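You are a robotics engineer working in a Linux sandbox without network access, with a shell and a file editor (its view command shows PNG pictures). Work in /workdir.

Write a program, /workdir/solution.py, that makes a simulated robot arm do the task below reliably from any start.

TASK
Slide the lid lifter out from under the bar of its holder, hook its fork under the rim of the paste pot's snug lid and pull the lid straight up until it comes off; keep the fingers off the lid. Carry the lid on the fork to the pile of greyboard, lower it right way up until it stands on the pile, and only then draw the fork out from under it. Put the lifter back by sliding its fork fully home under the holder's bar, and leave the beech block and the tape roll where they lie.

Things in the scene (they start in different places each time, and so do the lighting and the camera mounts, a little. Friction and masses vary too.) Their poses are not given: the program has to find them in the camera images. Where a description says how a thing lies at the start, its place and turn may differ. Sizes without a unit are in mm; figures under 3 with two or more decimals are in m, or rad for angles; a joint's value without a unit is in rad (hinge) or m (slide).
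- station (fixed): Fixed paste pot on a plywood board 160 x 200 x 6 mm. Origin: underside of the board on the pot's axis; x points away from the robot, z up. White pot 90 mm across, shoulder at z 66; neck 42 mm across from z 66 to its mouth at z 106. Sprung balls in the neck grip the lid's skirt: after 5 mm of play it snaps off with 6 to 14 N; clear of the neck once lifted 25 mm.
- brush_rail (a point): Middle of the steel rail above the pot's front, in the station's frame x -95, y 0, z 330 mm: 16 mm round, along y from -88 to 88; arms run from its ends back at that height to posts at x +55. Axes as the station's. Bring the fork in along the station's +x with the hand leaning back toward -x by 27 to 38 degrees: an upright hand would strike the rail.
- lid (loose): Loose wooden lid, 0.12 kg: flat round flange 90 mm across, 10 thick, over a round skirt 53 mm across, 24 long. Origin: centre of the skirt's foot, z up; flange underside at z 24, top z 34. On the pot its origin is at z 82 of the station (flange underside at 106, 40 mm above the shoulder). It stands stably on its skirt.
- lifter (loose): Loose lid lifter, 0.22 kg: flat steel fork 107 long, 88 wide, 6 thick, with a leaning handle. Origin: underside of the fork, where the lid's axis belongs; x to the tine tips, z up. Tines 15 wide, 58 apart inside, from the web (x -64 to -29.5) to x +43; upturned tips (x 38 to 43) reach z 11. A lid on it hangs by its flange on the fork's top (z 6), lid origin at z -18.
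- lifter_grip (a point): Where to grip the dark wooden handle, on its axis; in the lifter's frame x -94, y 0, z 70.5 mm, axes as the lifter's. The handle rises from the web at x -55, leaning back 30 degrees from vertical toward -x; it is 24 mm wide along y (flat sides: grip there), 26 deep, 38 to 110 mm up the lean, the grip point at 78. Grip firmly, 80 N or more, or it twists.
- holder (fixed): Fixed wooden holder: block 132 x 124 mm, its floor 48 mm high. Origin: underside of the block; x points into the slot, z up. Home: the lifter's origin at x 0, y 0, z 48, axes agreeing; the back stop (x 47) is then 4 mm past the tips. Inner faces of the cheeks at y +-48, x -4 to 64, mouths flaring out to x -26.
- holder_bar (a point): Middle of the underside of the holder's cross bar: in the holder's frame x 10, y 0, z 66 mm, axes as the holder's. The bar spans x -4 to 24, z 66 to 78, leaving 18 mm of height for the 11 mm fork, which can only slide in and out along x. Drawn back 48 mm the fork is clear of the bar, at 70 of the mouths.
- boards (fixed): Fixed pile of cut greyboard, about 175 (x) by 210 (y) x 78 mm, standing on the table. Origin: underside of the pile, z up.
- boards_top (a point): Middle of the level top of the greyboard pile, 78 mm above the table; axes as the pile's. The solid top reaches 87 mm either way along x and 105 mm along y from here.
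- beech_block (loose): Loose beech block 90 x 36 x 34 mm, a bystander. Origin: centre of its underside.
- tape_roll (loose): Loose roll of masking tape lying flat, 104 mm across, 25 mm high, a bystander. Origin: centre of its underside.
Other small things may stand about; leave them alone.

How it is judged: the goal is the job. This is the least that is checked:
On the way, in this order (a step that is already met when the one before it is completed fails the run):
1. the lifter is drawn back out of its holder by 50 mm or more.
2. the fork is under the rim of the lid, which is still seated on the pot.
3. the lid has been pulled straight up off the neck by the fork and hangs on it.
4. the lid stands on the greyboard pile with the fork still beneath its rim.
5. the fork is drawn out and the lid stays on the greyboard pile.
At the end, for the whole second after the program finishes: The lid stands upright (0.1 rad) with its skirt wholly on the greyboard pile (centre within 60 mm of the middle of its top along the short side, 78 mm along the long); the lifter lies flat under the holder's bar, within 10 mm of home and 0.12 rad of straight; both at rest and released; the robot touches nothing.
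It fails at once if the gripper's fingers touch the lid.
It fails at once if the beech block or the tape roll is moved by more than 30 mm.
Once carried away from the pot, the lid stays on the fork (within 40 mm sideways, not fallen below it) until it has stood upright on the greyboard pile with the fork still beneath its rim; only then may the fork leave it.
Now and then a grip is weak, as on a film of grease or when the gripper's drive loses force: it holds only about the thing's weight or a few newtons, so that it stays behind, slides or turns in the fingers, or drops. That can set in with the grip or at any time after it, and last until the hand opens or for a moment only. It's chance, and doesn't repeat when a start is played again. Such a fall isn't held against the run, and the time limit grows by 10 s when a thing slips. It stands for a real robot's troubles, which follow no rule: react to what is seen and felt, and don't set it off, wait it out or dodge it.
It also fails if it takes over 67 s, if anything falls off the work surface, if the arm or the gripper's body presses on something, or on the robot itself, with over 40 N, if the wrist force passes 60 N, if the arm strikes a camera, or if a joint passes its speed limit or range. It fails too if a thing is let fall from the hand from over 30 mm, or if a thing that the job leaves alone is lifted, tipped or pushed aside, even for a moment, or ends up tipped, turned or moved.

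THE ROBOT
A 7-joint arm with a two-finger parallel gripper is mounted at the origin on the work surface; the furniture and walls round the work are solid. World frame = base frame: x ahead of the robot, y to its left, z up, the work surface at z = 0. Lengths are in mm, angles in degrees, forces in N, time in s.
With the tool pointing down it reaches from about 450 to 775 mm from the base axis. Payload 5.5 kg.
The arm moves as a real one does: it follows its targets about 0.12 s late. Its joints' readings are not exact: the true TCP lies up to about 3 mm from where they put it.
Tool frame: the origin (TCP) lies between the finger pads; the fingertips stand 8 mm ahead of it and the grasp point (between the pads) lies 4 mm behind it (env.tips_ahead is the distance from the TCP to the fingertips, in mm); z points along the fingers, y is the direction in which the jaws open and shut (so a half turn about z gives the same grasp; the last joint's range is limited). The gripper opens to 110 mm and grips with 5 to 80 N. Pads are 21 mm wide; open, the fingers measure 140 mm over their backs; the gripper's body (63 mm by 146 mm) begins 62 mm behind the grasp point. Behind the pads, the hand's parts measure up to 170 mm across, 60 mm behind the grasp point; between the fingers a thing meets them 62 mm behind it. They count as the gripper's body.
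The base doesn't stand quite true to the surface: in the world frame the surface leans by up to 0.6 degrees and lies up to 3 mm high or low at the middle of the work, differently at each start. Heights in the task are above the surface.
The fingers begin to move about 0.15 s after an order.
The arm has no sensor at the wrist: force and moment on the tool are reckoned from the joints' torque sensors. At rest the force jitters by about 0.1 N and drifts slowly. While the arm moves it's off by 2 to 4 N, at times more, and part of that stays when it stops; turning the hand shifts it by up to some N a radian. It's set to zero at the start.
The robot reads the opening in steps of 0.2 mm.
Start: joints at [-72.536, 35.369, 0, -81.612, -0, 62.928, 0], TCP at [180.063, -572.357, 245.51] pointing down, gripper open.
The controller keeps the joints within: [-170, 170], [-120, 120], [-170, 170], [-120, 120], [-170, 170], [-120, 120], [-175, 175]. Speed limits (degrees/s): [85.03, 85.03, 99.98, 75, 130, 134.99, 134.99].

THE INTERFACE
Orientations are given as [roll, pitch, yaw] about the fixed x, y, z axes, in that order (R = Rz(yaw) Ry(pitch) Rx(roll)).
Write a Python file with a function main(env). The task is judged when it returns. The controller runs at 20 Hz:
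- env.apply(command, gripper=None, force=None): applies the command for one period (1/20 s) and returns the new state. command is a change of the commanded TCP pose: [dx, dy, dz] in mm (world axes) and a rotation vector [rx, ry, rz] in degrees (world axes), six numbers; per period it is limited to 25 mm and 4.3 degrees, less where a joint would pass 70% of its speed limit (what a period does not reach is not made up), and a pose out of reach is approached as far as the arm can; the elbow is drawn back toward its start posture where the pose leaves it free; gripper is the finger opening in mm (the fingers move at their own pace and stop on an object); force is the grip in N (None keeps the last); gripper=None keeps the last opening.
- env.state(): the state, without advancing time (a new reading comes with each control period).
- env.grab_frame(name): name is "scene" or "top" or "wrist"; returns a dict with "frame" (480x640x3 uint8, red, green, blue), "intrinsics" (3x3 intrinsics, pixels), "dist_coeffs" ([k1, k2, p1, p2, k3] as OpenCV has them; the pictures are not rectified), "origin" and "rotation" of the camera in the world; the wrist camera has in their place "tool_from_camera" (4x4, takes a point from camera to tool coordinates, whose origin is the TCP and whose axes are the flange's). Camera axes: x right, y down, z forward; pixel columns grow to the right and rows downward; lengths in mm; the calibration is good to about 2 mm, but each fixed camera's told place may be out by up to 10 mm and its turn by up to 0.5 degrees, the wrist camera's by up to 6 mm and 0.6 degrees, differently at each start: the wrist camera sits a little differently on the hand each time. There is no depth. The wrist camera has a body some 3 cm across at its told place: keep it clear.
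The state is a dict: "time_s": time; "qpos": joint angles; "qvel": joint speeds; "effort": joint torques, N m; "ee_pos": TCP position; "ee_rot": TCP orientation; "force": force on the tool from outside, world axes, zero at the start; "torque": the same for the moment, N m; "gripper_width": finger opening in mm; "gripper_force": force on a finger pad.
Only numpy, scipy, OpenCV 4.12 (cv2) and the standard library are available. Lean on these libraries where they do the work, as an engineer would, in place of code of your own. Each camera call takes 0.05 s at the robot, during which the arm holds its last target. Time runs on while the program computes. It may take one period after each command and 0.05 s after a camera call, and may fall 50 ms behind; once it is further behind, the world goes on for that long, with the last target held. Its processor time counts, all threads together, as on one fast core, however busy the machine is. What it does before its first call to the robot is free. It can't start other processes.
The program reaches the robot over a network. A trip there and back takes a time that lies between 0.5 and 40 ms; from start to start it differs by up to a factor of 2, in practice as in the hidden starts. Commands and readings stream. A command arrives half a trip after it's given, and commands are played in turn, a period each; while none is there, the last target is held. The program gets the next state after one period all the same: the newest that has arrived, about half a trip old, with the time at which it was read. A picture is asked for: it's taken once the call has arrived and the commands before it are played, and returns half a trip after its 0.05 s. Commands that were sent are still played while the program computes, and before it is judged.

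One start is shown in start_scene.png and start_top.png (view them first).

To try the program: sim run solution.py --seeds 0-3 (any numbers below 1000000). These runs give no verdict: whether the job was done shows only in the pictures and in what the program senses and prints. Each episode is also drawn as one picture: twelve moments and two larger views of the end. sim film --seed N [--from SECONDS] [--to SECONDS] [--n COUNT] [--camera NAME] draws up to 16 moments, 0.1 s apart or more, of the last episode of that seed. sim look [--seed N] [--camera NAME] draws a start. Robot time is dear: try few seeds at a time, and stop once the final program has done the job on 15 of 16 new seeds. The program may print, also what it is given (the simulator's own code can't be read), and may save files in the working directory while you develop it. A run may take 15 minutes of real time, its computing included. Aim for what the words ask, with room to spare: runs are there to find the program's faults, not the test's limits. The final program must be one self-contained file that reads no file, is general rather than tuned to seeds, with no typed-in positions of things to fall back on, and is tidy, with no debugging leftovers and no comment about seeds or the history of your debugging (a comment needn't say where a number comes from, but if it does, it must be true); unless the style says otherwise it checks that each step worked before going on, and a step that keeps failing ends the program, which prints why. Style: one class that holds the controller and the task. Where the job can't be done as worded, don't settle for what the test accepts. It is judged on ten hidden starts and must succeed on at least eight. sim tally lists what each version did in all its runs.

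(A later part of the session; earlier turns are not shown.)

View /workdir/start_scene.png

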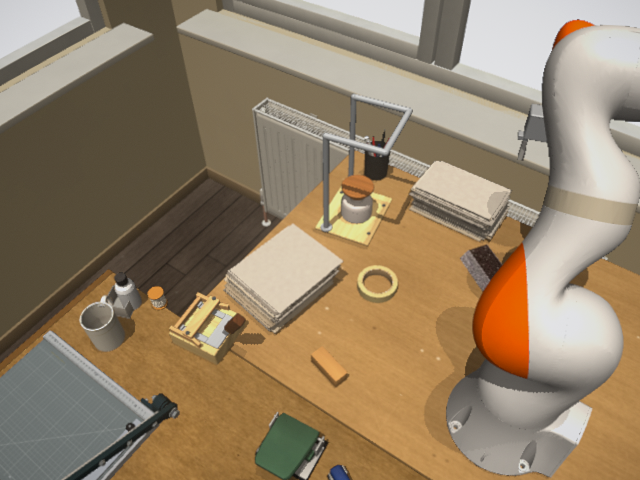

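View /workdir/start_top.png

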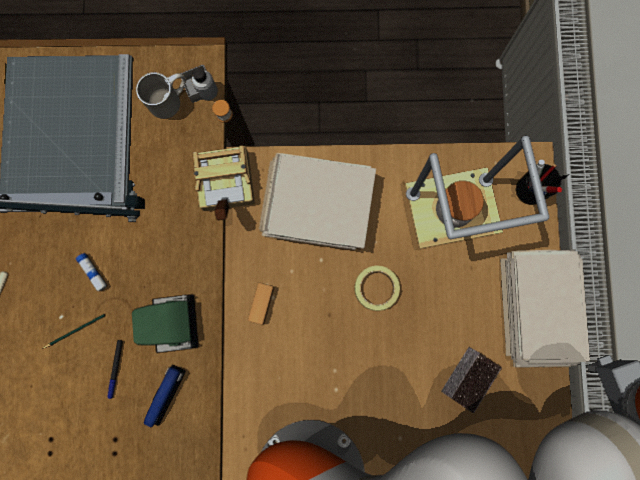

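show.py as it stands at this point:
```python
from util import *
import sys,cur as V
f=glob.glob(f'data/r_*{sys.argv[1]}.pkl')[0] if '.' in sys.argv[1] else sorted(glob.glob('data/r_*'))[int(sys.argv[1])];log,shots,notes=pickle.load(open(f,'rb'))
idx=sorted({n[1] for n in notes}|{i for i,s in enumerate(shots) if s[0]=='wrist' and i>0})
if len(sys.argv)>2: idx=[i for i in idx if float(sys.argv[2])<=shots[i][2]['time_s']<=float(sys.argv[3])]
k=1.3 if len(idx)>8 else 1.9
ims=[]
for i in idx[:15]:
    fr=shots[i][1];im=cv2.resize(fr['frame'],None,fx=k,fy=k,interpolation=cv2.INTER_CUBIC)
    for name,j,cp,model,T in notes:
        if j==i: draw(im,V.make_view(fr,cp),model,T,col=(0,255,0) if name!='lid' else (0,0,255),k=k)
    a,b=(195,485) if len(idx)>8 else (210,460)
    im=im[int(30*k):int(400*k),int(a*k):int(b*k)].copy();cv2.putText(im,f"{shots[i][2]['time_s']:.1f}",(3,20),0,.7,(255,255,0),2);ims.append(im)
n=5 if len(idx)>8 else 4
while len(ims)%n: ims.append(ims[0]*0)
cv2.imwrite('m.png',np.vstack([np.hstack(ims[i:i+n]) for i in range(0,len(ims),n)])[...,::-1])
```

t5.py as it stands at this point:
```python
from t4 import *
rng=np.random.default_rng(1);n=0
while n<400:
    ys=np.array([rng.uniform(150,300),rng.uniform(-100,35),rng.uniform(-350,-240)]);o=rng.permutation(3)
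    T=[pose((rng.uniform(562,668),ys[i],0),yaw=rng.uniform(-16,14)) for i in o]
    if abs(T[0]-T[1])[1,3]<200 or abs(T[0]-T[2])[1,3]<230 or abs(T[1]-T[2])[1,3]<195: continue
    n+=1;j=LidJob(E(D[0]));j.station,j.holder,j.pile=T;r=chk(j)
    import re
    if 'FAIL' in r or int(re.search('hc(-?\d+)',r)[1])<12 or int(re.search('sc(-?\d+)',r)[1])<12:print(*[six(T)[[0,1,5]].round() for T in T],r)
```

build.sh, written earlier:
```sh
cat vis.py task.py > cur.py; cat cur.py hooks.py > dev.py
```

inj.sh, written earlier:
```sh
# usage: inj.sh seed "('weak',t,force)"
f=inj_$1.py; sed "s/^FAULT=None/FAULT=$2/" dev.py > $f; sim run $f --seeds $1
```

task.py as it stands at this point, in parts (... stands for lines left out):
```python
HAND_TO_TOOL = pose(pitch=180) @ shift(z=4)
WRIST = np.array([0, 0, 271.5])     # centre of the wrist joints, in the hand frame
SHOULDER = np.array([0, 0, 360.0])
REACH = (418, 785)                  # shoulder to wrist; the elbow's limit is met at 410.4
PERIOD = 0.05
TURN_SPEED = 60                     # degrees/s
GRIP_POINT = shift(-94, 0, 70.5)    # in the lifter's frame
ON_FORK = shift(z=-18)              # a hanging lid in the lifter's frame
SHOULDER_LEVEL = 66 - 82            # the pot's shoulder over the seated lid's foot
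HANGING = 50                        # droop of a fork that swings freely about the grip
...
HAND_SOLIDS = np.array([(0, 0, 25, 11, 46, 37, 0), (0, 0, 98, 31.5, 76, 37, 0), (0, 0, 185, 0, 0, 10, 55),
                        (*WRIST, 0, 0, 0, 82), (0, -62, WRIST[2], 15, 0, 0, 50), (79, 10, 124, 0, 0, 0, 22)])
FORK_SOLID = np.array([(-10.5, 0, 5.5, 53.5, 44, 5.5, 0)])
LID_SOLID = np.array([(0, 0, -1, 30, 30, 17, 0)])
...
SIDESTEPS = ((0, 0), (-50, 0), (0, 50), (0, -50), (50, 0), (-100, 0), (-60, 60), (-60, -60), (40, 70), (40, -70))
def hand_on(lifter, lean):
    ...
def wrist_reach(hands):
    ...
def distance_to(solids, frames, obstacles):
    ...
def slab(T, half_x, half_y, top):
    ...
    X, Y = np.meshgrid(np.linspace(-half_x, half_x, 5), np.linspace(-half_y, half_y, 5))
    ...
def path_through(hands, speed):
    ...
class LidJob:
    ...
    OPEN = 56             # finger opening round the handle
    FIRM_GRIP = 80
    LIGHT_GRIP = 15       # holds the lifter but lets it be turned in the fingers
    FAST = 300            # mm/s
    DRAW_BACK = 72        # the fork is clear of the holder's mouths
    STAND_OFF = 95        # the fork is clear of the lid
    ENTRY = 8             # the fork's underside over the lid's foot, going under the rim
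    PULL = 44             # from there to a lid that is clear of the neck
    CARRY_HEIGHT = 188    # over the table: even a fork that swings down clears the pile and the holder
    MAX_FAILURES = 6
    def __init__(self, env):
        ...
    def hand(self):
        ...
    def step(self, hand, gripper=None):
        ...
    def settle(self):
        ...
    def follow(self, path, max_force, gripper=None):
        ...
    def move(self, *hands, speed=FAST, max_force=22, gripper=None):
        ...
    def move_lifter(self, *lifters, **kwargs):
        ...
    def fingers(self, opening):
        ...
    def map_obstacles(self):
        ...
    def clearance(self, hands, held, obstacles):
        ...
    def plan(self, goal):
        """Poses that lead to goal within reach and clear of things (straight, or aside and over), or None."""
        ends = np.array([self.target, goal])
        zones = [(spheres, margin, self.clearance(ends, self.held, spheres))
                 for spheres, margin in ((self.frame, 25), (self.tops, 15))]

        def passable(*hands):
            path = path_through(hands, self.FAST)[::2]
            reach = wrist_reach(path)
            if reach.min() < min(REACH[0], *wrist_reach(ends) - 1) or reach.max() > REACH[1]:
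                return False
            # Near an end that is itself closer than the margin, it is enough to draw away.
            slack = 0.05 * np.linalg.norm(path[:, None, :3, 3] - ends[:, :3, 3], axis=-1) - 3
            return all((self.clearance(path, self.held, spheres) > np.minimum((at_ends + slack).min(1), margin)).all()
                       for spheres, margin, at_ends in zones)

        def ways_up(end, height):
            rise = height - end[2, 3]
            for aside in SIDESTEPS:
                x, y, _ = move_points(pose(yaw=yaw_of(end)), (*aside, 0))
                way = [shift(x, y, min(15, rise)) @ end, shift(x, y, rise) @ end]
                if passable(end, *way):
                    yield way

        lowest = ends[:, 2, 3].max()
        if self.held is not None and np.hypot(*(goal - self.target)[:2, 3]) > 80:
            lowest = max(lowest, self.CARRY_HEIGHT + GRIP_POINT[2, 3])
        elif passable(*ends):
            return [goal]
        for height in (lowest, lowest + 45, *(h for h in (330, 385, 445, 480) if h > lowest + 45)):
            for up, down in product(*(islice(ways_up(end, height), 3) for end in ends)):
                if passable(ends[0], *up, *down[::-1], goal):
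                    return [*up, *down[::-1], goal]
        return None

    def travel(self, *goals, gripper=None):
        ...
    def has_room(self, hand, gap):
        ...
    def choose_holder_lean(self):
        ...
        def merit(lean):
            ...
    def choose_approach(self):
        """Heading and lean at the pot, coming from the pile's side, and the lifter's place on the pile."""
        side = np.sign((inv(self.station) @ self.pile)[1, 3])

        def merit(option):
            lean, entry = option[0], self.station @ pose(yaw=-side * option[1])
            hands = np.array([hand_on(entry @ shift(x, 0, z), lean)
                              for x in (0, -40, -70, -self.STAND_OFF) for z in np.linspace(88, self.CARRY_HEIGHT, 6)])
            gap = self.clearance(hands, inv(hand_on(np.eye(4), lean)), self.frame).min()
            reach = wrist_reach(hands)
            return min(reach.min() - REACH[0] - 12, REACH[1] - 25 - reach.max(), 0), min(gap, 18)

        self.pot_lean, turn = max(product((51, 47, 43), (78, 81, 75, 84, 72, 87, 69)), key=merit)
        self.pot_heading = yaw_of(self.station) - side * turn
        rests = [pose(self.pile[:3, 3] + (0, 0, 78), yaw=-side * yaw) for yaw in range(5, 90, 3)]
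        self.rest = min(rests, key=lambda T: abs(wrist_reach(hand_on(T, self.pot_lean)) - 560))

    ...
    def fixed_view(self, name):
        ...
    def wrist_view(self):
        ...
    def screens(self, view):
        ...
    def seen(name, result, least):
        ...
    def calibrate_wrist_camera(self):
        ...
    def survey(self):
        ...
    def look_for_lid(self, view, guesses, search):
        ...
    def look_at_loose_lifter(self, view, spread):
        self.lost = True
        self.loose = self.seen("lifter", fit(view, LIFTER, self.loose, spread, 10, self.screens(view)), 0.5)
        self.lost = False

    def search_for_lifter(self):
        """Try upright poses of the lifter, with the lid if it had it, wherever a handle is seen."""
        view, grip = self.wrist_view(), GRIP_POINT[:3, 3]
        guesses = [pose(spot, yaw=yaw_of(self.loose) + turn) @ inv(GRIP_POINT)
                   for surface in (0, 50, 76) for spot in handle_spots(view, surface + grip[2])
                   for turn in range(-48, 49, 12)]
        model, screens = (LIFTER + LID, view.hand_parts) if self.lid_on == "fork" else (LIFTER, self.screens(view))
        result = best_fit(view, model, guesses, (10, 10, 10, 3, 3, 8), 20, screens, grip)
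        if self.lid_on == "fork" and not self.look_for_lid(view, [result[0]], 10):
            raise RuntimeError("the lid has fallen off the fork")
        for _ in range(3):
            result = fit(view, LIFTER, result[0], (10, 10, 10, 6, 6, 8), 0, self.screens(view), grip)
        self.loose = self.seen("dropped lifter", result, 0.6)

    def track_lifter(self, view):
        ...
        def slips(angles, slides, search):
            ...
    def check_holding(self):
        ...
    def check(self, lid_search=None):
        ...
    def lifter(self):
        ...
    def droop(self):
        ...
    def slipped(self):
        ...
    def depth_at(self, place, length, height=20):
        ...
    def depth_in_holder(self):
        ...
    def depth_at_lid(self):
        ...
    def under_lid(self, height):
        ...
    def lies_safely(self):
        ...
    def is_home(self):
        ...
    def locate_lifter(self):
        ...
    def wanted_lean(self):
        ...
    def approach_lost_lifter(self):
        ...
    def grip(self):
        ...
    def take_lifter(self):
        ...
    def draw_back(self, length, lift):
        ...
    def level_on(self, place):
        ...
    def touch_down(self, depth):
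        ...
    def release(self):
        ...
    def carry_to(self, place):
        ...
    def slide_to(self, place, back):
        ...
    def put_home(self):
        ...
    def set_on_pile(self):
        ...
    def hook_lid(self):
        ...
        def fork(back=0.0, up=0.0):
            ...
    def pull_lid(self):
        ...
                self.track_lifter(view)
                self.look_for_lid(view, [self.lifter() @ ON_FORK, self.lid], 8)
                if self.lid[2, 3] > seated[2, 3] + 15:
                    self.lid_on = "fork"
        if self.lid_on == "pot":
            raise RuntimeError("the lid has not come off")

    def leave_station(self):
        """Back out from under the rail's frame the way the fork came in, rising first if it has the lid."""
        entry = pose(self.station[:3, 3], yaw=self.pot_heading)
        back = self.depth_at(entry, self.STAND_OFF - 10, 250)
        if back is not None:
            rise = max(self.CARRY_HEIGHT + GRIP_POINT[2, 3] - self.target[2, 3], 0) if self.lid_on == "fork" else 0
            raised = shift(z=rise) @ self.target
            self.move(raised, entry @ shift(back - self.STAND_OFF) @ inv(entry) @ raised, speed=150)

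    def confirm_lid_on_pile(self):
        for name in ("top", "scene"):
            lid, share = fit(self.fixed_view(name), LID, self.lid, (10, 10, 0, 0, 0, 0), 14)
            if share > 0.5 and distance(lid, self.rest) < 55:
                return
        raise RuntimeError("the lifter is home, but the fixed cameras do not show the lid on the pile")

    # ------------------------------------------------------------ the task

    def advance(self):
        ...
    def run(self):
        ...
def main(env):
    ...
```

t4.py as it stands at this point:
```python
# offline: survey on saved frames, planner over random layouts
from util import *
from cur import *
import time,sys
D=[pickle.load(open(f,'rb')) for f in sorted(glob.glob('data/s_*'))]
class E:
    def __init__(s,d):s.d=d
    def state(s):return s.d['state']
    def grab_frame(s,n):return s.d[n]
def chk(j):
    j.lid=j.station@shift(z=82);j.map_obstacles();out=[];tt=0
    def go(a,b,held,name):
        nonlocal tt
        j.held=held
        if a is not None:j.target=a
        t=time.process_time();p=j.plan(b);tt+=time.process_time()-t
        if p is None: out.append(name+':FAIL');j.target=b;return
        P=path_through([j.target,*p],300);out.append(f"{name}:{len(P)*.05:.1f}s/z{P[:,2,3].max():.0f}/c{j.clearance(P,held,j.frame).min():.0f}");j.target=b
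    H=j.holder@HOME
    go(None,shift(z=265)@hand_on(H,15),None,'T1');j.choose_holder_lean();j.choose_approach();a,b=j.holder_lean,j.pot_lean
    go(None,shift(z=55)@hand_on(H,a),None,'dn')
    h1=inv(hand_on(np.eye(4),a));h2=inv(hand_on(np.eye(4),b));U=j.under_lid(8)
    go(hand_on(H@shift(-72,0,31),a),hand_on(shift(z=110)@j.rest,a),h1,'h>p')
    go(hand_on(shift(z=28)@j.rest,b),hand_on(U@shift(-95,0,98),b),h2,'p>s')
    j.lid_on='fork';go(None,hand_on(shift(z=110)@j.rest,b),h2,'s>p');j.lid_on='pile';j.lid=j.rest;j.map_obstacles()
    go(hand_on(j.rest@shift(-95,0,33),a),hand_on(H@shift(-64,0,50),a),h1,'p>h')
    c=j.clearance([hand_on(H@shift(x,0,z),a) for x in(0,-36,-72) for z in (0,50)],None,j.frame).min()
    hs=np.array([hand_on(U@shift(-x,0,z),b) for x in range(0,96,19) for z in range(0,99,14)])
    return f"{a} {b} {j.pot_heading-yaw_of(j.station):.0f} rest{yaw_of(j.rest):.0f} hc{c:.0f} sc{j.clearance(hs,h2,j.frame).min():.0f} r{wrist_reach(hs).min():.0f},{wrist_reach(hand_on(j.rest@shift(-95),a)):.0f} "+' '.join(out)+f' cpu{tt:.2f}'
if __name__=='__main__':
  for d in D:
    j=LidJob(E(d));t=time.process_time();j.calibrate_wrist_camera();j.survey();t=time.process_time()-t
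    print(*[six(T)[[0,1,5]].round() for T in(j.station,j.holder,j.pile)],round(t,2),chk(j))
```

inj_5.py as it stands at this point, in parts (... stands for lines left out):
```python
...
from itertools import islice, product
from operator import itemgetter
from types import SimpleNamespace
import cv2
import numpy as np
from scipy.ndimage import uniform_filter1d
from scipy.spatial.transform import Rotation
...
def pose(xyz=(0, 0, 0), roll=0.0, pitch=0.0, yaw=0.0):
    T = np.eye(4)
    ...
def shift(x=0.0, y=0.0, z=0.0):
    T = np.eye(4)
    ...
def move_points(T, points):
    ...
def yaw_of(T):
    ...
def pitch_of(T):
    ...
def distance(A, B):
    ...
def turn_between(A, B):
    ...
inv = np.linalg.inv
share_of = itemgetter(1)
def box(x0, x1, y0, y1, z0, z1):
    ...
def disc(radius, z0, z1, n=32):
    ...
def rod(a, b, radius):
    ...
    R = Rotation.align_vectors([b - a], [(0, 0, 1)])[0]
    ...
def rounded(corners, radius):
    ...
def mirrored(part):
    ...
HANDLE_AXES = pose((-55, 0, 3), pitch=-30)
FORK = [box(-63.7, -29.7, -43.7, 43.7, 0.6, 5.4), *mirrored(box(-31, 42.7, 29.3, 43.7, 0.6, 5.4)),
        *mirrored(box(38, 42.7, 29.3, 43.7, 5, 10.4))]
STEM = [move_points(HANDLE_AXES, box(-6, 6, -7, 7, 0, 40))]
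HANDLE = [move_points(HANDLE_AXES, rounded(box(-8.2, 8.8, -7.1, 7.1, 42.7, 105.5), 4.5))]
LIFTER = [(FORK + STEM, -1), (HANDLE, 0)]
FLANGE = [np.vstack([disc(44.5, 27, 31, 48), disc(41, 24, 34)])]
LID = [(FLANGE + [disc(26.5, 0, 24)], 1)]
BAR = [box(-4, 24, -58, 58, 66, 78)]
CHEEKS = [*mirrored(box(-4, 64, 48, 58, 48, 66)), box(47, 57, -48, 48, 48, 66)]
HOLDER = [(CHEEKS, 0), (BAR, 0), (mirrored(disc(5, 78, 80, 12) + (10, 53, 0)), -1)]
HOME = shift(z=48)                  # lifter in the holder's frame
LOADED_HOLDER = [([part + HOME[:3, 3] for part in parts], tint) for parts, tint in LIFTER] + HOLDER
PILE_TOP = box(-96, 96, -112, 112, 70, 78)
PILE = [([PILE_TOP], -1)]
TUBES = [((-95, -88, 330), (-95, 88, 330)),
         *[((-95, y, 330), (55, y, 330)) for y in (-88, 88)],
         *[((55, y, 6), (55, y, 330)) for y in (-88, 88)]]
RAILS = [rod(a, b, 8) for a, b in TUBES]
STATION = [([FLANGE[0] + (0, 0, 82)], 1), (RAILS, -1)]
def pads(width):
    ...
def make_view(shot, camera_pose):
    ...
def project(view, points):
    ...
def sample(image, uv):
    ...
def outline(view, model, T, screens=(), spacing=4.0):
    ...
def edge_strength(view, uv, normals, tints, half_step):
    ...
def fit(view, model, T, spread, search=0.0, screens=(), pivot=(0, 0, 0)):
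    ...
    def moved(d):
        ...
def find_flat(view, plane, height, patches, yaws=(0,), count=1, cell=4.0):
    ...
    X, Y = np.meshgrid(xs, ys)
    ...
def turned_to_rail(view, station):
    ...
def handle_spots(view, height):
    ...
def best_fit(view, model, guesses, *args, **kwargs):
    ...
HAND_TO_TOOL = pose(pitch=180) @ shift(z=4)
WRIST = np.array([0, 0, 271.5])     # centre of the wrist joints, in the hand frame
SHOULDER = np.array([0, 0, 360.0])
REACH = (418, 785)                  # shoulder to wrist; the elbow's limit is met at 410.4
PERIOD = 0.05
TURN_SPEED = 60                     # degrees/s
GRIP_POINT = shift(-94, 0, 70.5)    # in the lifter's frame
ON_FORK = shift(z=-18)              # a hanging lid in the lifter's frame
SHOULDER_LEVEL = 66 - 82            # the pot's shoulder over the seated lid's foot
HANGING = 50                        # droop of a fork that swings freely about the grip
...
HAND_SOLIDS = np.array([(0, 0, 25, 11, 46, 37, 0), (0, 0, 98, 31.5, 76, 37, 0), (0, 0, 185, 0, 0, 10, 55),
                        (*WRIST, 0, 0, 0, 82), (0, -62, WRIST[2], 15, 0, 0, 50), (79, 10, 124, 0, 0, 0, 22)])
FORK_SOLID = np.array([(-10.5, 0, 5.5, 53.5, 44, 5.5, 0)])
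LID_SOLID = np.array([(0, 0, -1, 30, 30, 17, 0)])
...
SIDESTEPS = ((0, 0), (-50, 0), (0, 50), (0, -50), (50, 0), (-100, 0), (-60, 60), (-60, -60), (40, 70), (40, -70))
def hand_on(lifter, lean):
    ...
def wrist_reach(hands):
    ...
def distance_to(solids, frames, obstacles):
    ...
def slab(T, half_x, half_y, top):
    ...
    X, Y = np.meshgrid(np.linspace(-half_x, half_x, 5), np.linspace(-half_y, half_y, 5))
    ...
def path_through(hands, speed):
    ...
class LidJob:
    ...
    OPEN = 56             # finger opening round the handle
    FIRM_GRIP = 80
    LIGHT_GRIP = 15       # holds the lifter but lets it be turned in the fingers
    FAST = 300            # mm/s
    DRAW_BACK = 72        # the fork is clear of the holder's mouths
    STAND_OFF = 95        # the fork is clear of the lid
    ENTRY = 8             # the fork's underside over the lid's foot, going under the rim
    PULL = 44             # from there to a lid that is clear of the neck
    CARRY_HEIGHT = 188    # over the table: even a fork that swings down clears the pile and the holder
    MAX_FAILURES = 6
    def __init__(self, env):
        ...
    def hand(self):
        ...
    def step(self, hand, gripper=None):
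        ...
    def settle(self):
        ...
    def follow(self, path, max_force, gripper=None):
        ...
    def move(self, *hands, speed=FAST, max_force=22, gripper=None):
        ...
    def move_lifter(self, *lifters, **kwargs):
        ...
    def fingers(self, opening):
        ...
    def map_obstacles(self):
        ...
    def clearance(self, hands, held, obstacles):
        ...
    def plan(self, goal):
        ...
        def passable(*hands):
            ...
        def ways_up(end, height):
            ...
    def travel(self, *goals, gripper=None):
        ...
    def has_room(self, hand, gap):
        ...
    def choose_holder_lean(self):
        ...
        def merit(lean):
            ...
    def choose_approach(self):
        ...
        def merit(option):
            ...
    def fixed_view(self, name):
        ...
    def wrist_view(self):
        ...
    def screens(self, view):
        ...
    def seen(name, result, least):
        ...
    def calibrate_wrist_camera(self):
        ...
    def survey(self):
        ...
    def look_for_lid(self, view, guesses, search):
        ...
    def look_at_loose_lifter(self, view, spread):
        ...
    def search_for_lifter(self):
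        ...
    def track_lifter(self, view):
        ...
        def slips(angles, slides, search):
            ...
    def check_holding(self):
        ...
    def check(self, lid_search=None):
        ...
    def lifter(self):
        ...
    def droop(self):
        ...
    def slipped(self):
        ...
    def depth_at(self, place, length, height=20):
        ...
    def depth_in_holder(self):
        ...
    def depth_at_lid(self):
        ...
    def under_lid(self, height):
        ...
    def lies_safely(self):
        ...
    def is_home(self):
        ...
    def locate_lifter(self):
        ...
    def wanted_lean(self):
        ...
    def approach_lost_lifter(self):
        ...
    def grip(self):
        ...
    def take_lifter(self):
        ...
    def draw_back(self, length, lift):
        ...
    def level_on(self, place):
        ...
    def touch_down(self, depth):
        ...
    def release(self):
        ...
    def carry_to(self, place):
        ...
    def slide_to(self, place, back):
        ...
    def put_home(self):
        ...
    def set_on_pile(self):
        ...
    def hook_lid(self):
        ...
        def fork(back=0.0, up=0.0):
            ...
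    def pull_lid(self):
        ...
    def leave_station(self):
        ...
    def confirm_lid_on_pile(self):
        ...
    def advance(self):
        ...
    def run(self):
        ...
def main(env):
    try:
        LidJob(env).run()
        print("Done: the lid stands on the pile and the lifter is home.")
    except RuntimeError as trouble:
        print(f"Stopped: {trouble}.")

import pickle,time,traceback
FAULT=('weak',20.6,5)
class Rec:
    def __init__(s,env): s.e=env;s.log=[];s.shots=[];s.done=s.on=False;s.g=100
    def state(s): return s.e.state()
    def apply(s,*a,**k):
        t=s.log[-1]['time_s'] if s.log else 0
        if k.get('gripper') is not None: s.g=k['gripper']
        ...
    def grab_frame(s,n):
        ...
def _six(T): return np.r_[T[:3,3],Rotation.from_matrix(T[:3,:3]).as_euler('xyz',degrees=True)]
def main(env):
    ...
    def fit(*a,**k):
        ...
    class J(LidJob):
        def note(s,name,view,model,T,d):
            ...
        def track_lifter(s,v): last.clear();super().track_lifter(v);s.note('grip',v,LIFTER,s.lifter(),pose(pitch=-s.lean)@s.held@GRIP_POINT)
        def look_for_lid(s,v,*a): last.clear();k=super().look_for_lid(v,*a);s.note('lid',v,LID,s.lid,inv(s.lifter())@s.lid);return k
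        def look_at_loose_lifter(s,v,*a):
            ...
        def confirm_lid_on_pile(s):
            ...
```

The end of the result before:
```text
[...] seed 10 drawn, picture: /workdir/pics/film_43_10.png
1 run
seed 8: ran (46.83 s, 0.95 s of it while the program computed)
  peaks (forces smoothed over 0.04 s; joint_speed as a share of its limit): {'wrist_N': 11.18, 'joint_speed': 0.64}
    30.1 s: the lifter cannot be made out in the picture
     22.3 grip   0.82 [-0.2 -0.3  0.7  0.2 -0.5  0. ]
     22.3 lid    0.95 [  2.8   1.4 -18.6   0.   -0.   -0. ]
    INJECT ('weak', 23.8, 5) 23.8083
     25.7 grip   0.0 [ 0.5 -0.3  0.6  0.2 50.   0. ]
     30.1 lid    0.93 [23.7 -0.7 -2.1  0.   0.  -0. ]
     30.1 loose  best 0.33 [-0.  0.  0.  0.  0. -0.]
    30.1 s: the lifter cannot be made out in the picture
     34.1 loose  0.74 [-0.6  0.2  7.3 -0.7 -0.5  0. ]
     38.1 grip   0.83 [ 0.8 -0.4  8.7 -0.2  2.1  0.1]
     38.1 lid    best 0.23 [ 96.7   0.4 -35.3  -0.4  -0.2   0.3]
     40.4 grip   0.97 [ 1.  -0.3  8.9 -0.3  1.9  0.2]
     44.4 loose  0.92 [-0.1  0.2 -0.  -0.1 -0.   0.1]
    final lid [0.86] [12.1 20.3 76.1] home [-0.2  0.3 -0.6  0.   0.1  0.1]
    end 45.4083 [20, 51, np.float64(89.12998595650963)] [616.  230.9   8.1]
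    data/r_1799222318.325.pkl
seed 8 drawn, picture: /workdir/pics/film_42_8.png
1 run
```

```bash
cd /workdir; cat > t11.py <<'E'
from t4 import *
log,shots,notes=pickle.load(open(glob.glob('data/r_*80.363.pkl')[0],'rb'))
j=LidJob(E(D[5]));j.survey();c=shift(1.4,3.9,.5);j.station=c@j.station;j.pile=c@j.pile;j.holder=c@j.holder;j.lid=j.station@shift(z=82);j.map_obstacles();j.choose_approach()
j.state=log[-1];j.target=j.hand();j.held=inv(j.hand())@notes[-1][4];j.lean=51
print(six(j.target),six(j.lifter()),six(j.rest))
place=j.rest@shift(z=3);g=place@pose(pitch=-51);g[:3,3]=move_points(place@shift(43)@pose(pitch=j.droop())@shift(-43),inv(j.held)[:3,3]);g=shift(z=25)@g
for n,h in(('start',j.target),('goal',g)):
  for dz in (0,15,40,80,120,200):
    H=shift(z=dz)@h;print(n,dz,wrist_reach(H).round(),j.clearance([H],j.held,j.frame),j.clearance([H],j.held,j.tops))
E
python3 t11.py; python3 show.py 18.325 25 39
```

View /workdir/m.png

```text
[ 638.72 -143.93  160.27   -0.22  -51.08  -87.2 ] [ 639.02 -163.96   40.63   -0.06   41.6   -87.71] [633.95 -45.31  78.5    0.     0.   -65.  ]
start 0 634.0 [18.71] [9.89]
start 15 633.0 [18.84] [0.88]
start 40 633.0 [19.1] [2.34]
start 80 635.0 [18.82] [32.25]
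start 120 639.0 [18.92] [63.07]
start 200 656.0 [18.79] [116.71]
goal 0 567.0 [128.82] [28.45]
goal 15 569.0 [128.87] [43.28]
goal 40 573.0 [128.74] [68.16]
goal 80 581.0 [126.29] [108.08]
goal 120 593.0 [128.73] [148.05]
goal 200 622.0 [91.51] [228.01]
```

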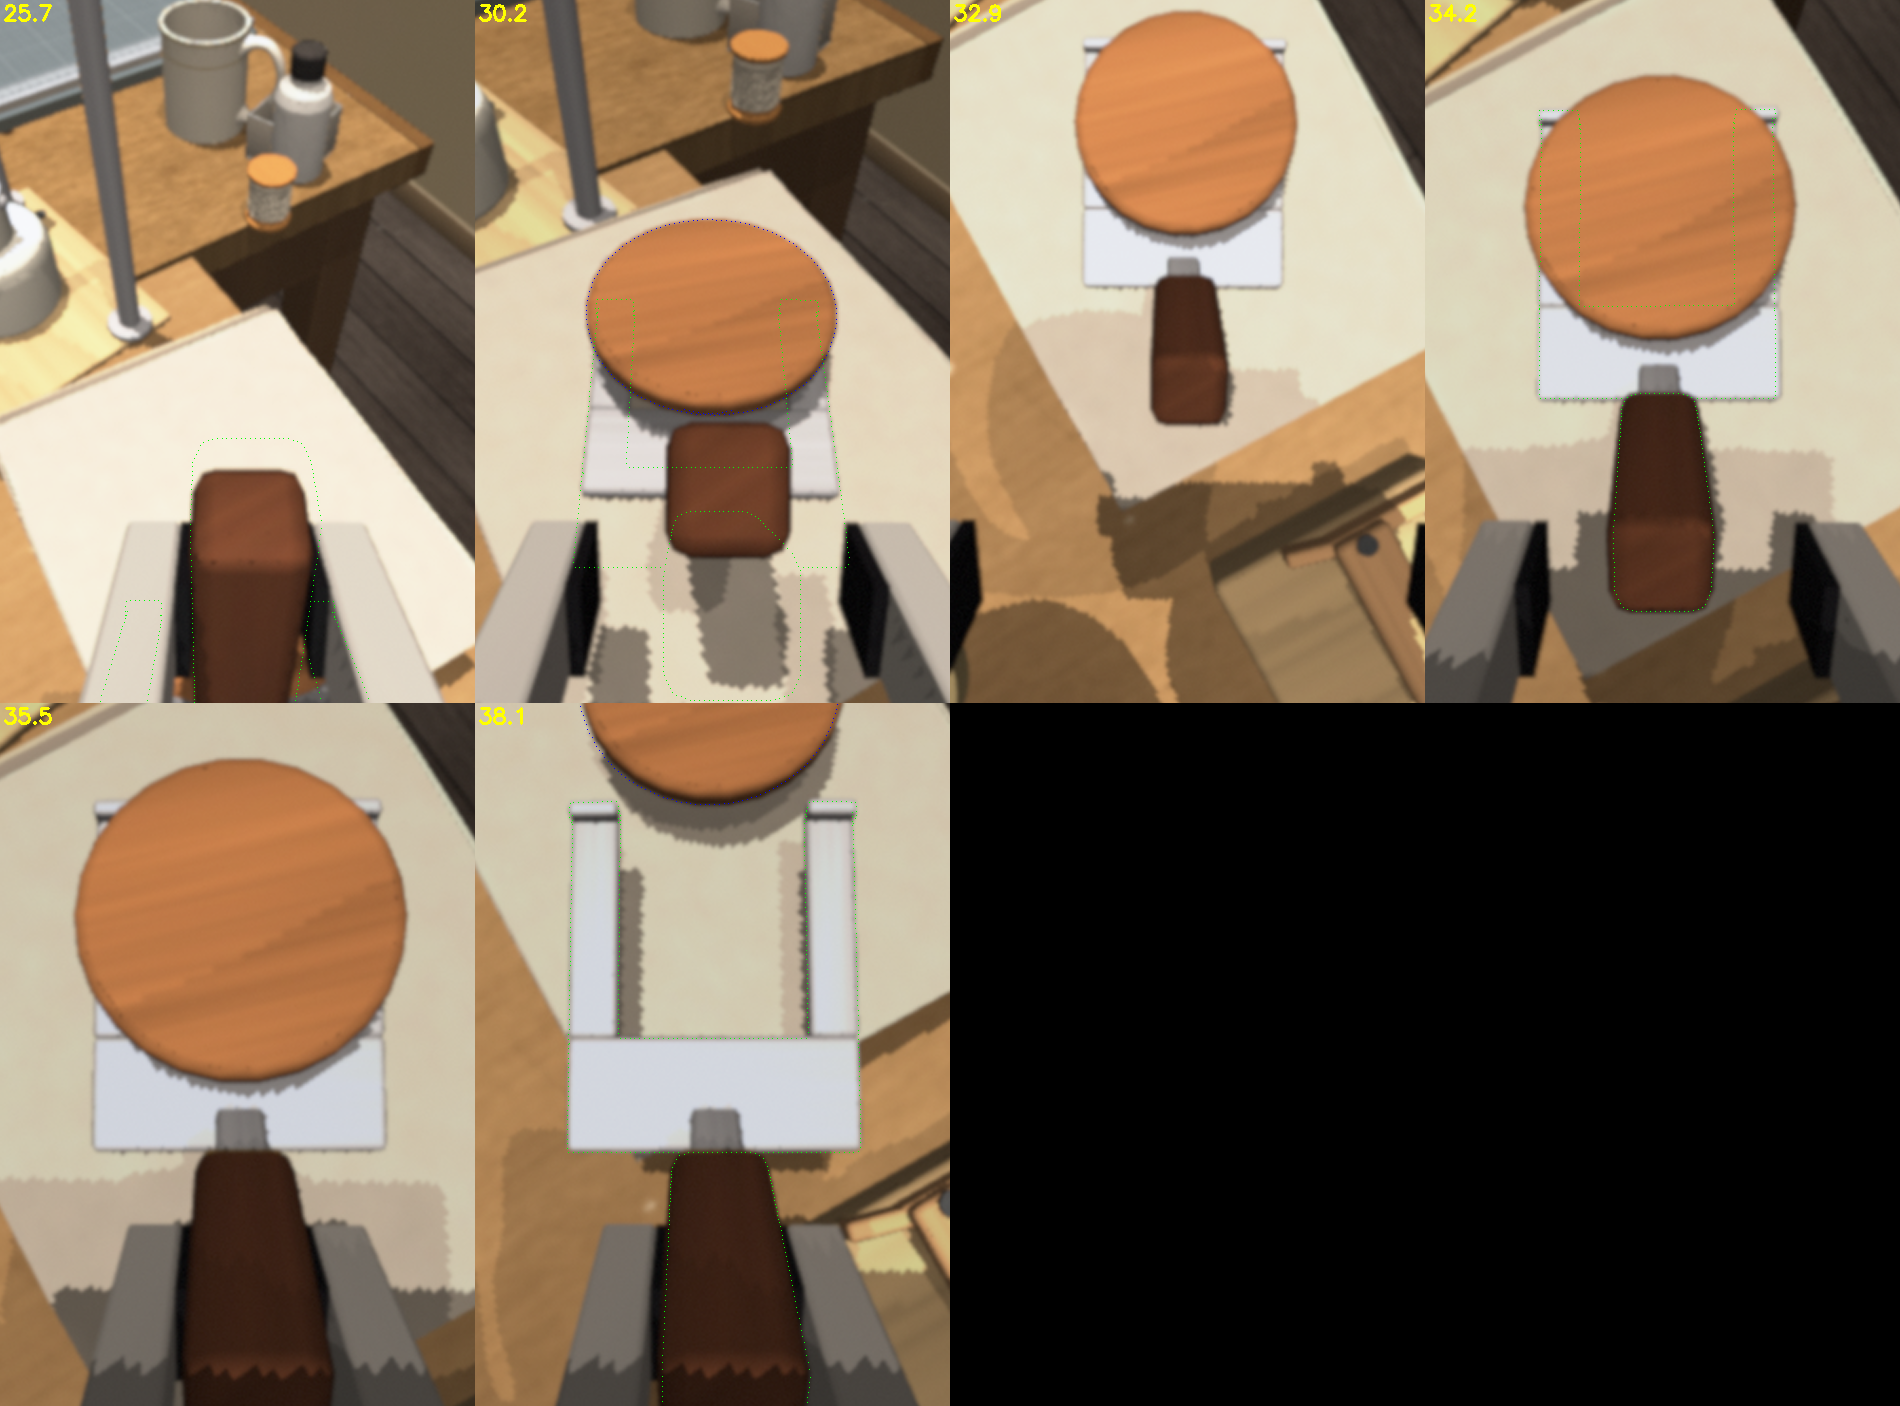

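```bash
cd /workdir; python3 - <<'E'
s=open('task.py').read()
def rep(a,b):
    global s
    assert s.count(a)==1,a
    s=s.replace(a,b)
rep('''        zones = [(spheres, margin, self.clearance(ends, self.held, spheres))
                 for spheres, margin in ((self.frame, 25), (self.tops, 15))]
''','''        # A fork that hangs down may brush the tops as it is lifted out from between them.
        hanging = self.held is not None and self.droop() > 8
        zones = [(spheres, held, margin, self.clearance(ends, held, spheres)) for spheres, held, margin
                 in ((self.frame, self.held, 25), (self.tops, None if hanging else self.held, 15))]
''')
rep('''            return all((self.clearance(path, self.held, spheres) > np.minimum((at_ends + slack).min(1), margin)).all()
                       for spheres, margin, at_ends in zones)''','''            return all((self.clearance(path, held, spheres) > np.minimum((at_ends + slack).min(1), margin)).all()
                       for spheres, held, margin, at_ends in zones)''')
rep("if self.held is not None and np.hypot(*(goal - self.target)[:2, 3]) > 80:","if hanging or (self.held is not None and np.hypot(*(goal - self.target)[:2, 3]) > 80):")
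rep('''            hands = np.array([hand_on(entry @ shift(x, 0, z), lean)
                              for x in (0, -40, -70, -self.STAND_OFF) for z in np.linspace(88, self.CARRY_HEIGHT, 6)])
''','''            corners = [(-self.STAND_OFF, self.CARRY_HEIGHT), (-self.STAND_OFF, low), (0, low), (0, low + self.PULL)]
            hands = np.array([hand_on(entry @ shift(x, 0, z), lean)
                              for a, b in zip(corners, np.roll(corners, -1, axis=0)) for x, z in np.linspace(a, b, 5)])
''')
rep('''        side = np.sign((inv(self.station) @ self.pile)[1, 3])
''','''        side, low = np.sign((inv(self.station) @ self.pile)[1, 3]), 82 + self.ENTRY
''')
a=s.index("    def leave_station");b=s.index("    def confirm_lid")
s=s[:a]+'''    def leave_station(self):
        """Back out from under the rail's frame the way the fork came in, rising on the way if it has the lid."""
        entry = pose(self.station[:3, 3], yaw=self.pot_heading)
        back = self.depth_at(entry, self.STAND_OFF - 10, 250)
        if back is None:
            return
        start, out = self.target, entry @ shift(back - self.STAND_OFF) @ inv(entry) @ self.target
        if self.lid_on == "fork":
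            start = shift(z=max(82 + self.ENTRY + self.PULL - self.lifter()[2, 3], 0)) @ start
            out[2, 3] = max(self.CARRY_HEIGHT + GRIP_POINT[2, 3], start[2, 3])
        self.move(start, out, speed=150)

'''+s[b:]
rep('''                   for surface in (0, 50, 76) for spot''','''                   for surface in (0, 48, 66, 78) for spot''')
rep("result = best_fit(view, model, guesses, (10, 10, 10, 3, 3, 8), 20, screens, grip)","result = best_fit(view, model, guesses, (10, 10, 2, 1, 1, 8), 20, screens, grip)")
rep('''        self.loose = self.seen("lifter", fit(view, LIFTER, self.loose, spread, 10, self.screens(view)), 0.5)
''','''        result = fit(view, LIFTER, self.loose, spread, 10, self.screens(view))
        if share_of(result) < 0.65:
            guesses = [self.loose @ shift(x) for x in (-12, 12, 24, 36)]
            result = max(result, best_fit(view, LIFTER, guesses, spread, 14, self.screens(view)), key=share_of)
        self.loose = self.seen("lifter", result, 0.5)
''')
open('task.py','w').write(s)
s=open('t4.py').read()
s=s.replace("for x in range(0,96,19) for z in range(0,99,14)]","for x in range(0,96,19) for z in np.linspace(0,44+54*x/95,6)]").replace("j.held=held\n","j.held=held;j.lean=pitch_of(held) if held is not None else 0\n");open('t4.py','w').write(s)
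E
sh build.sh;python3 t5.py 2>/dev/null;  (sh inj.sh 5 "('weak',20.6,5)" > o1 &  sh inj.sh 4 "('weak',22.6,5)" > o2 & sh inj.sh 2 "('drop',17.5,.4)" > o3 & sh inj.sh 0 "('weak',22.2,5)" > o4; wait); for o in o1 o2 o3 o4; do head -2 $o; grep ' s: ' $o; grep -B2 -A99 INJECT $o; done
```

```text
[ 568. -337.   13.] [587. 220.  -4.] [588. -53.   4.] 15 51 -84 rest-74 hc382 sc10 r439,555 T1:3.8s/z384/c117 dn:1.2s/z383/c392 h>p:2.0s/z258/c131 p>s:1.5s/z258/c9 s>p:1.5s/z258/c9 p>h:2.1s/z259/c226 cpu0.05
[ 583. -299.  -14.] [610. -76.  12.] [578. 196.  11.] 0 51 -78 rest-47 hc8 sc18 r594,563 T1:2.8s/z384/c37 dn:1.6s/z384/c18 h>p:2.2s/z258/c39 p>s:2.0s/z258/c19 s>p:1.8s/z258/c19 p>h:2.7s/z259/c23 cpu0.06
[576. -50.   3.] [621. 151.  11.] [ 648. -329.  -12.] -5 51 78 rest20 hc7 sc18 r634,628 T1:3.5s/z384/c31 dn:1.6s/z384/c19 h>p:4.0s/z445/c26 p>s:1.9s/z258/c20 s>p:1.6s/z258/c18 p>h:3.6s/z304/c20 cpu0.17
[641. -79.  12.] [603. 195. -13.] [ 580. -315.   -1.] 20 51 69 rest29 hc160 sc10 r704,563 T1:3.3s/z384/c79 dn:1.2s/z383/c146 h>p:3.3s/z304/c51 p>s:1.6s/z258/c29 s>p:1.3s/z258/c29 p>h:4.5s/z445/c36 cpu0.10
[567. -53.  -9.] [658. 150.   7.] [ 592. -312.    7.] -10 51 78 rest29 hc8 sc18 r571,606 T1:3.6s/z384/c31 dn:1.7s/z384/c24 h>p:4.0s/z445/c28 p>s:1.6s/z258/c18 s>p:1.2s/z258/c18 p>h:4.3s/z445/c17 cpu0.24
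[ 562. -284.   13.] [620. -50. -14.] [599. 164.  13.] 5 51 -84 rest-50 hc75 sc10 r442,569 T1:3.1s/z384/c41 dn:1.2s/z383/c85 h>p:1.7s/z258/c93 p>s:2.1s/z303/c12 s>p:1.6s/z258/c9 p>h:2.1s/z259/c91 cpu0.09
[652. -56.  12.] [581. 267.  10.] [ 599. -297.   -3.] 10 51 69 rest29 hc140 sc10 r700,571 T1:3.8s/z384/c110 dn:1.2s/z383/c161 h>p:2.8s/z258/c41 p>s:1.6s/z258/c28 s>p:1.3s/z258/c28 p>h:3.5s/z303/c77 cpu0.05
[ 565. -344.   13.] [617. -47. -15.] [567. 281.   3.] 5 51 -84 rest-35 hc136 sc10 r436,566 T1:2.7s/z383/c50 dn:1.2s/z383/c150 h>p:2.0s/z258/c158 p>s:2.6s/z258/c11 s>p:2.1s/z258/c10 p>h:2.4s/z259/c155 cpu0.06
seed 5: ran (54.44 s, 0.93 s of it while the program computed)
  peaks (forces smoothed over 0.04 s; joint_speed as a share of its limit): {'wrist_N': 10.63, 'joint_speed': 0.64}
    19.0 s: the lid is not where it should be
    21.0 s: the grip has lost force
     19.8 lid    0.63 [  95.4    4.9 -107.    -0.    -0.    78. ]
     19.8 grip   0.91 [ 0.2 -0.3 -0.7  0.4  0.1 -0.2]
    INJECT ('weak', 20.6, 5) 20.6333
    21.0 s: the grip has lost force
     21.0 grip   0.81 [  1.2  -0.5 -11.4   0.3  35.4  -0.3]
     25.4 loose  0.85 [-5.2  0.9 -6.7  0.1 -0.   0.4]
     27.3 grip   0.77 [ 0.   0.2  0.   0.1  0.  -0.3]
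     29.0 lid    0.69 [  96.1   -0.5 -107.1   -0.    -0.    78. ]
     29.0 grip   0.93 [ 0.1  0.2  0.1  0.1 -0.  -0.4]
     30.9 lid    0.82 [ 63.9  -1.4 -10.   -0.   -0.   78. ]
     30.9 grip   0.87 [ 0.1 -0.1  0.2  0.2 -0.1 -0.3]
     32.7 lid    0.95 [ 1.6  0.6 -9.9 -0.  -0.  78. ]
     32.7 grip   0.79 [ 0.1 -0.1  0.3  0.2 -0.1 -0.3]
     34.6 lid    0.92 [  2.7   0.5 -19.1   0.    0.    0. ]
     34.6 grip   0.82 [-0.1 -0.1  0.3  0.3 -0.1 -0.2]
     34.6 lid    0.92 [  2.9   0.4 -19.1   0.    0.   -0. ]
     37.7 grip   0.82 [-0.2 -0.4  0.2  0.3 -0.1 -0.2]
     41.9 lid    0.95 [ 2.8 -0.  -1.7  0.   0.   0. ]
     41.9 loose  0.75 [ 0.1  0.4 -0.   0.   0.   0.3]
     45.8 grip   0.77 [-0.3  0.1  3.3  0.2  0.8 -0.3]
     45.8 lid    best 0.22 [ 96.7  -0.4 -35.   -0.2  -0.8  -0.1]
     47.9 grip   0.96 [-0.2  0.1  3.4  0.3  0.8 -0.5]
     52.0 loose  0.83 [-0.2 -0.1  0.   0.2  0.1  0. ]
    final lid [0.86] [ 1.5 -2.5 72.2] home [-0.2 -0.  -0.4 -0.1  0.   0. ]
    end 53.025 [20, 51, np.float64(-84.48771927344373)] [ 640.6 -299.7   -6.5]
    data/r_1799222504.445.pkl
seed 5 drawn, picture: /workdir/pics/film_48_5.png
1 run
seed 4: ran (50.06 s, 0.97 s of it while the program computed)
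  peaks (forces smoothed over 0.04 s; joint_speed as a share of its limit): {'wrist_N': 16.65, 'joint_speed': 0.7}
    22.9 s: the grip has lost force
    29.8 s: the lid does not stand on the pile
    34.6 s: the lid does not stand on the pile
    36.4 s: the lifter has slipped in the fingers
    38.3 s: the lid does not stand on the pile
    44.2 s: the fork does not meet the surface
     21.3 lid    0.95 [  1.4   0.   -5.3   1.1  -0.3 -78. ]
     21.3 grip   0.83 [-0.6 -0.2 -0.1 -0.1 -1.1 -0. ]
    INJECT ('weak', 22.6, 5) 22.6083
     22.9 lid    0.82 [  3.2   0.8 -21.4  -0.    0.   -0. ]
     22.9 grip   0.88 [-0.6 -0.4 -1.3  0.   0.6  0.1]
     22.9 lid    0.95 [  4.7   0.5 -17.7  -0.   -0.   -0. ]
    22.9 s: the grip has lost force
     22.9 grip   0.84 [-0.6 -0.4 -1.3  0.1  0.6  0.2]
     26.4 grip   0.87 [ 0.1 -0.1 -2.1 -0.  17.7  0.1]
     29.8 lid    best 0.15 [231.5 470.2  14.7   0.2   3.7  45.9]
    29.8 s: the lid does not stand on the pile
     31.5 grip   0.88 [-2.6 -0.1 -0.9  0.   1.3  0.2]
     34.6 lid    best 0.12 [234.5 469.1  19.7   0.2   3.7  45.8]
    34.6 s: the lid does not stand on the pile
     36.4 grip   0.92 [ -0.2   0.2 -24.9  -0.   -1.6  -0.1]
    36.4 s: the lifter has slipped in the fingers
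     36.4 grip   0.88 [ -0.2   0.2 -24.9  -0.   -1.6  -0.1]
     38.3 lid    best 0.07 [231.5 470.2  16.7   0.2   3.7  45.9]
    38.3 s: the lid does not stand on the pile
     40.3 grip   0.91 [-1.2  0.  -0.2 -0.  -1.1 -0. ]
    44.2 s: the fork does not meet the surface
     44.2 grip   0.67 [  1.    0.2 -22.8  -0.1  31.9  -0. ]
     48.5 lid    best 0.08 [231.5 470.2  16.7   0.2   3.7  45.9]
    Traceback (most recent call last):
      File "/workdir/inj_4.py", line 978, in main
        try: j.run()
             ~~~~~^^
      File "/workdir/inj_4.py", line 917, in run
        self.advance()
        ~~~~~~~~~~~~^^
      File "/workdir/inj_4.py", line 908, in advance
        self.set_on_pile()
        ~~~~~~~~~~~~~~~~^^
      File "/workdir/inj_4.py", line 829, in set_on_pile
        raise RuntimeError("the lid does not stand on the pile")
    RuntimeError: the lid does not stand on the pile
    end 48.5083 [10, 51, np.float64(65.6752284327675)] [677.  179.1 -12.3]
    data/r_1799222564.385.pkl
seed 4 drawn, picture: /workdir/pics/film_45_4.png
1 run
seed 2: ran (62.37 s, 1.37 s of it while the program computed)
  peaks (forces smoothed over 0.04 s; joint_speed as a share of its limit): {'wrist_N': 19.25, 'joint_speed': 0.7}
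    18.1 s: the grip has lost force
    18.8 s: the lifter has left the fingers
     14.2 loose  0.79 [ 0.2  0.2 -0.  -0.  -0.1 -0. ]
     16.6 grip   0.95 [-1.4  0.1 -2.3  0.  -1.5 -0.1]
    INJECT ('drop', 17.5, 0.4) 17.525
    18.1 s: the grip has lost force
     18.1 grip   0.44 [-6.1  0.6 -3.4 -0.1 34.5 -0.2]
    18.8 s: the lifter has left the fingers
     23.4 loose  0.94 [ 1.1  1.5 -2.2 -0.5 -2.1  0.1]
     26.3 grip   0.97 [ 0.  -0.1  0.2 -0.  -0.4  0. ]
     28.1 grip   0.95 [ 0.   0.   0.1  0.  -0.3 -0.1]
     31.1 loose  0.78 [ 1.7  0.1 -0.1 -0.1 -0.1 -0.1]
     33.9 grip   0.93 [-0.7  0.1 -2.5  0.1 -1.9 -0.3]
     36.4 lid    0.72 [  98.    -1.8 -101.8    0.9   -0.2  -78. ]
     36.4 grip   0.91 [-0.8  0.1 -2.3  0.1 -2.  -0.4]
     38.3 lid    0.84 [ 61.5  -0.3  -3.2   0.9  -0.2 -78. ]
     38.3 grip   0.92 [-0.7  0.  -2.4  0.2 -2.  -0.4]
     40.0 lid    0.95 [  1.3   0.3  -5.7   0.9  -0.2 -78. ]
     40.0 grip   0.81 [-0.5 -0.1 -2.3  0.2 -2.  -0.3]
     41.9 lid    0.95 [  3.9   0.5 -19.2  -0.    0.   -0. ]
     41.9 grip   0.85 [-0.8 -0.2 -2.4  0.1 -2.  -0.2]
     41.9 lid    0.95 [  4.2   0.4 -18.9  -0.    0.   -0. ]
     45.5 grip   0.82 [-0.9 -0.1 -2.4  0.2 -2.1 -0.2]
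     49.3 lid    0.95 [ 3.4 -0.1 -0.7  0.  -0.  -0.1]
     49.3 loose  0.83 [ 0.6  0.3 -0.1  0.  -0.1  0.1]
     53.2 grip   0.89 [ 0.7 -0.   0.2  0.1 -1.  -0.3]
     53.2 lid    best 0.14 [ 97.   -0.5 -28.   -0.2  -1.4   0.1]
     56.1 grip   0.94 [ 1.  -0.2  0.5 -0.2 -1.1 -0.2]
     59.9 loose  0.88 [1.1 0.3 0.3 0.1 0.1 0.1]
    final lid [0.86] [ 1.4  1.2 76.7] home [ 0.6  0.7 -1.6 -0.1  0.1  0.2]
    end 60.9333 [15, 51, np.float64(66.20097471697251)] [617.3 247.7 -11.8]
    data/r_1799222519.480.pkl
seed 2 drawn, picture: /workdir/pics/film_46_2.png
1 run
seed 0: ran (39.72 s, 2.54 s of it while the program computed)
  peaks (forces smoothed over 0.04 s; joint_speed as a share of its limit): {'wrist_N': 14.22, 'joint_speed': 0.69}
    22.6 s: the grip has lost force
    25.9 s: the lifter cannot be made out in the picture
    28.4 s: the dropped lifter cannot be made out in the picture
    30.7 s: the dropped lifter cannot be made out in the picture
    33.0 s: the dropped lifter cannot be made out in the picture
    35.4 s: the dropped lifter cannot be made out in the picture
     21.5 lid    0.95 [ 0.2 -0.1 -7.3 -0.  -0.  78. ]
     21.5 grip   0.81 [-0.9  0.  -0.7  0.3  0.  -0. ]
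    INJECT ('weak', 22.2, 5) 22.25
     22.6 lid    0.86 [ -0.8   0.4 -22.9  -0.    0.    0. ]
     22.6 grip   0.87 [-1.1 -0.1 -2.8  0.3 18.9  0.2]
     22.6 lid    0.87 [ 24.6   0.1  13.4   0.  -18.9  -0.2]
    22.6 s: the grip has lost force
     22.6 grip   0.86 [-1.1 -0.2 -2.8  0.3 18.9  0.3]
     25.9 loose  best 0.28 [ 0.  0.  0.  0.  0. -0.]
    25.9 s: the lifter cannot be made out in the picture
    28.4 s: the dropped lifter cannot be made out in the picture
    30.7 s: the dropped lifter cannot be made out in the picture
    33.0 s: the dropped lifter cannot be made out in the picture
    35.4 s: the dropped lifter cannot be made out in the picture
    Traceback (most recent call last):
      File "/workdir/inj_0.py", line 718, in grip
        self.approach_lost_lifter()
        ~~~~~~~~~~~~~~~~~~~~~~~~~^^
      File "/workdir/inj_0.py", line 708, in approach_lost_lifter
        self.search_for_lifter()
        ~~~~~~~~~~~~~~~~~~~~~~^^
      File "/workdir/inj_0.py", line 589, in search_for_lifter
        self.loose = self.seen("dropped lifter", result, 0.6)
                     ~~~~~~~~~^^^^^^^^^^^^^^^^^^^^^^^^^^^^^^^
      File "/workdir/inj_0.py", line 535, in seen
        raise RuntimeError(f"the {name} cannot be made out in the picture")
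    RuntimeError: the dropped lifter cannot be made out in the picture
    end 37.7167 [10, 51, np.float64(-92.31253109103818)] [ 635.2 -294.8  -14.3]
    data/r_1799222492.008.pkl
seed 0 drawn, picture: /workdir/pics/film_47_0.png
1 run
```

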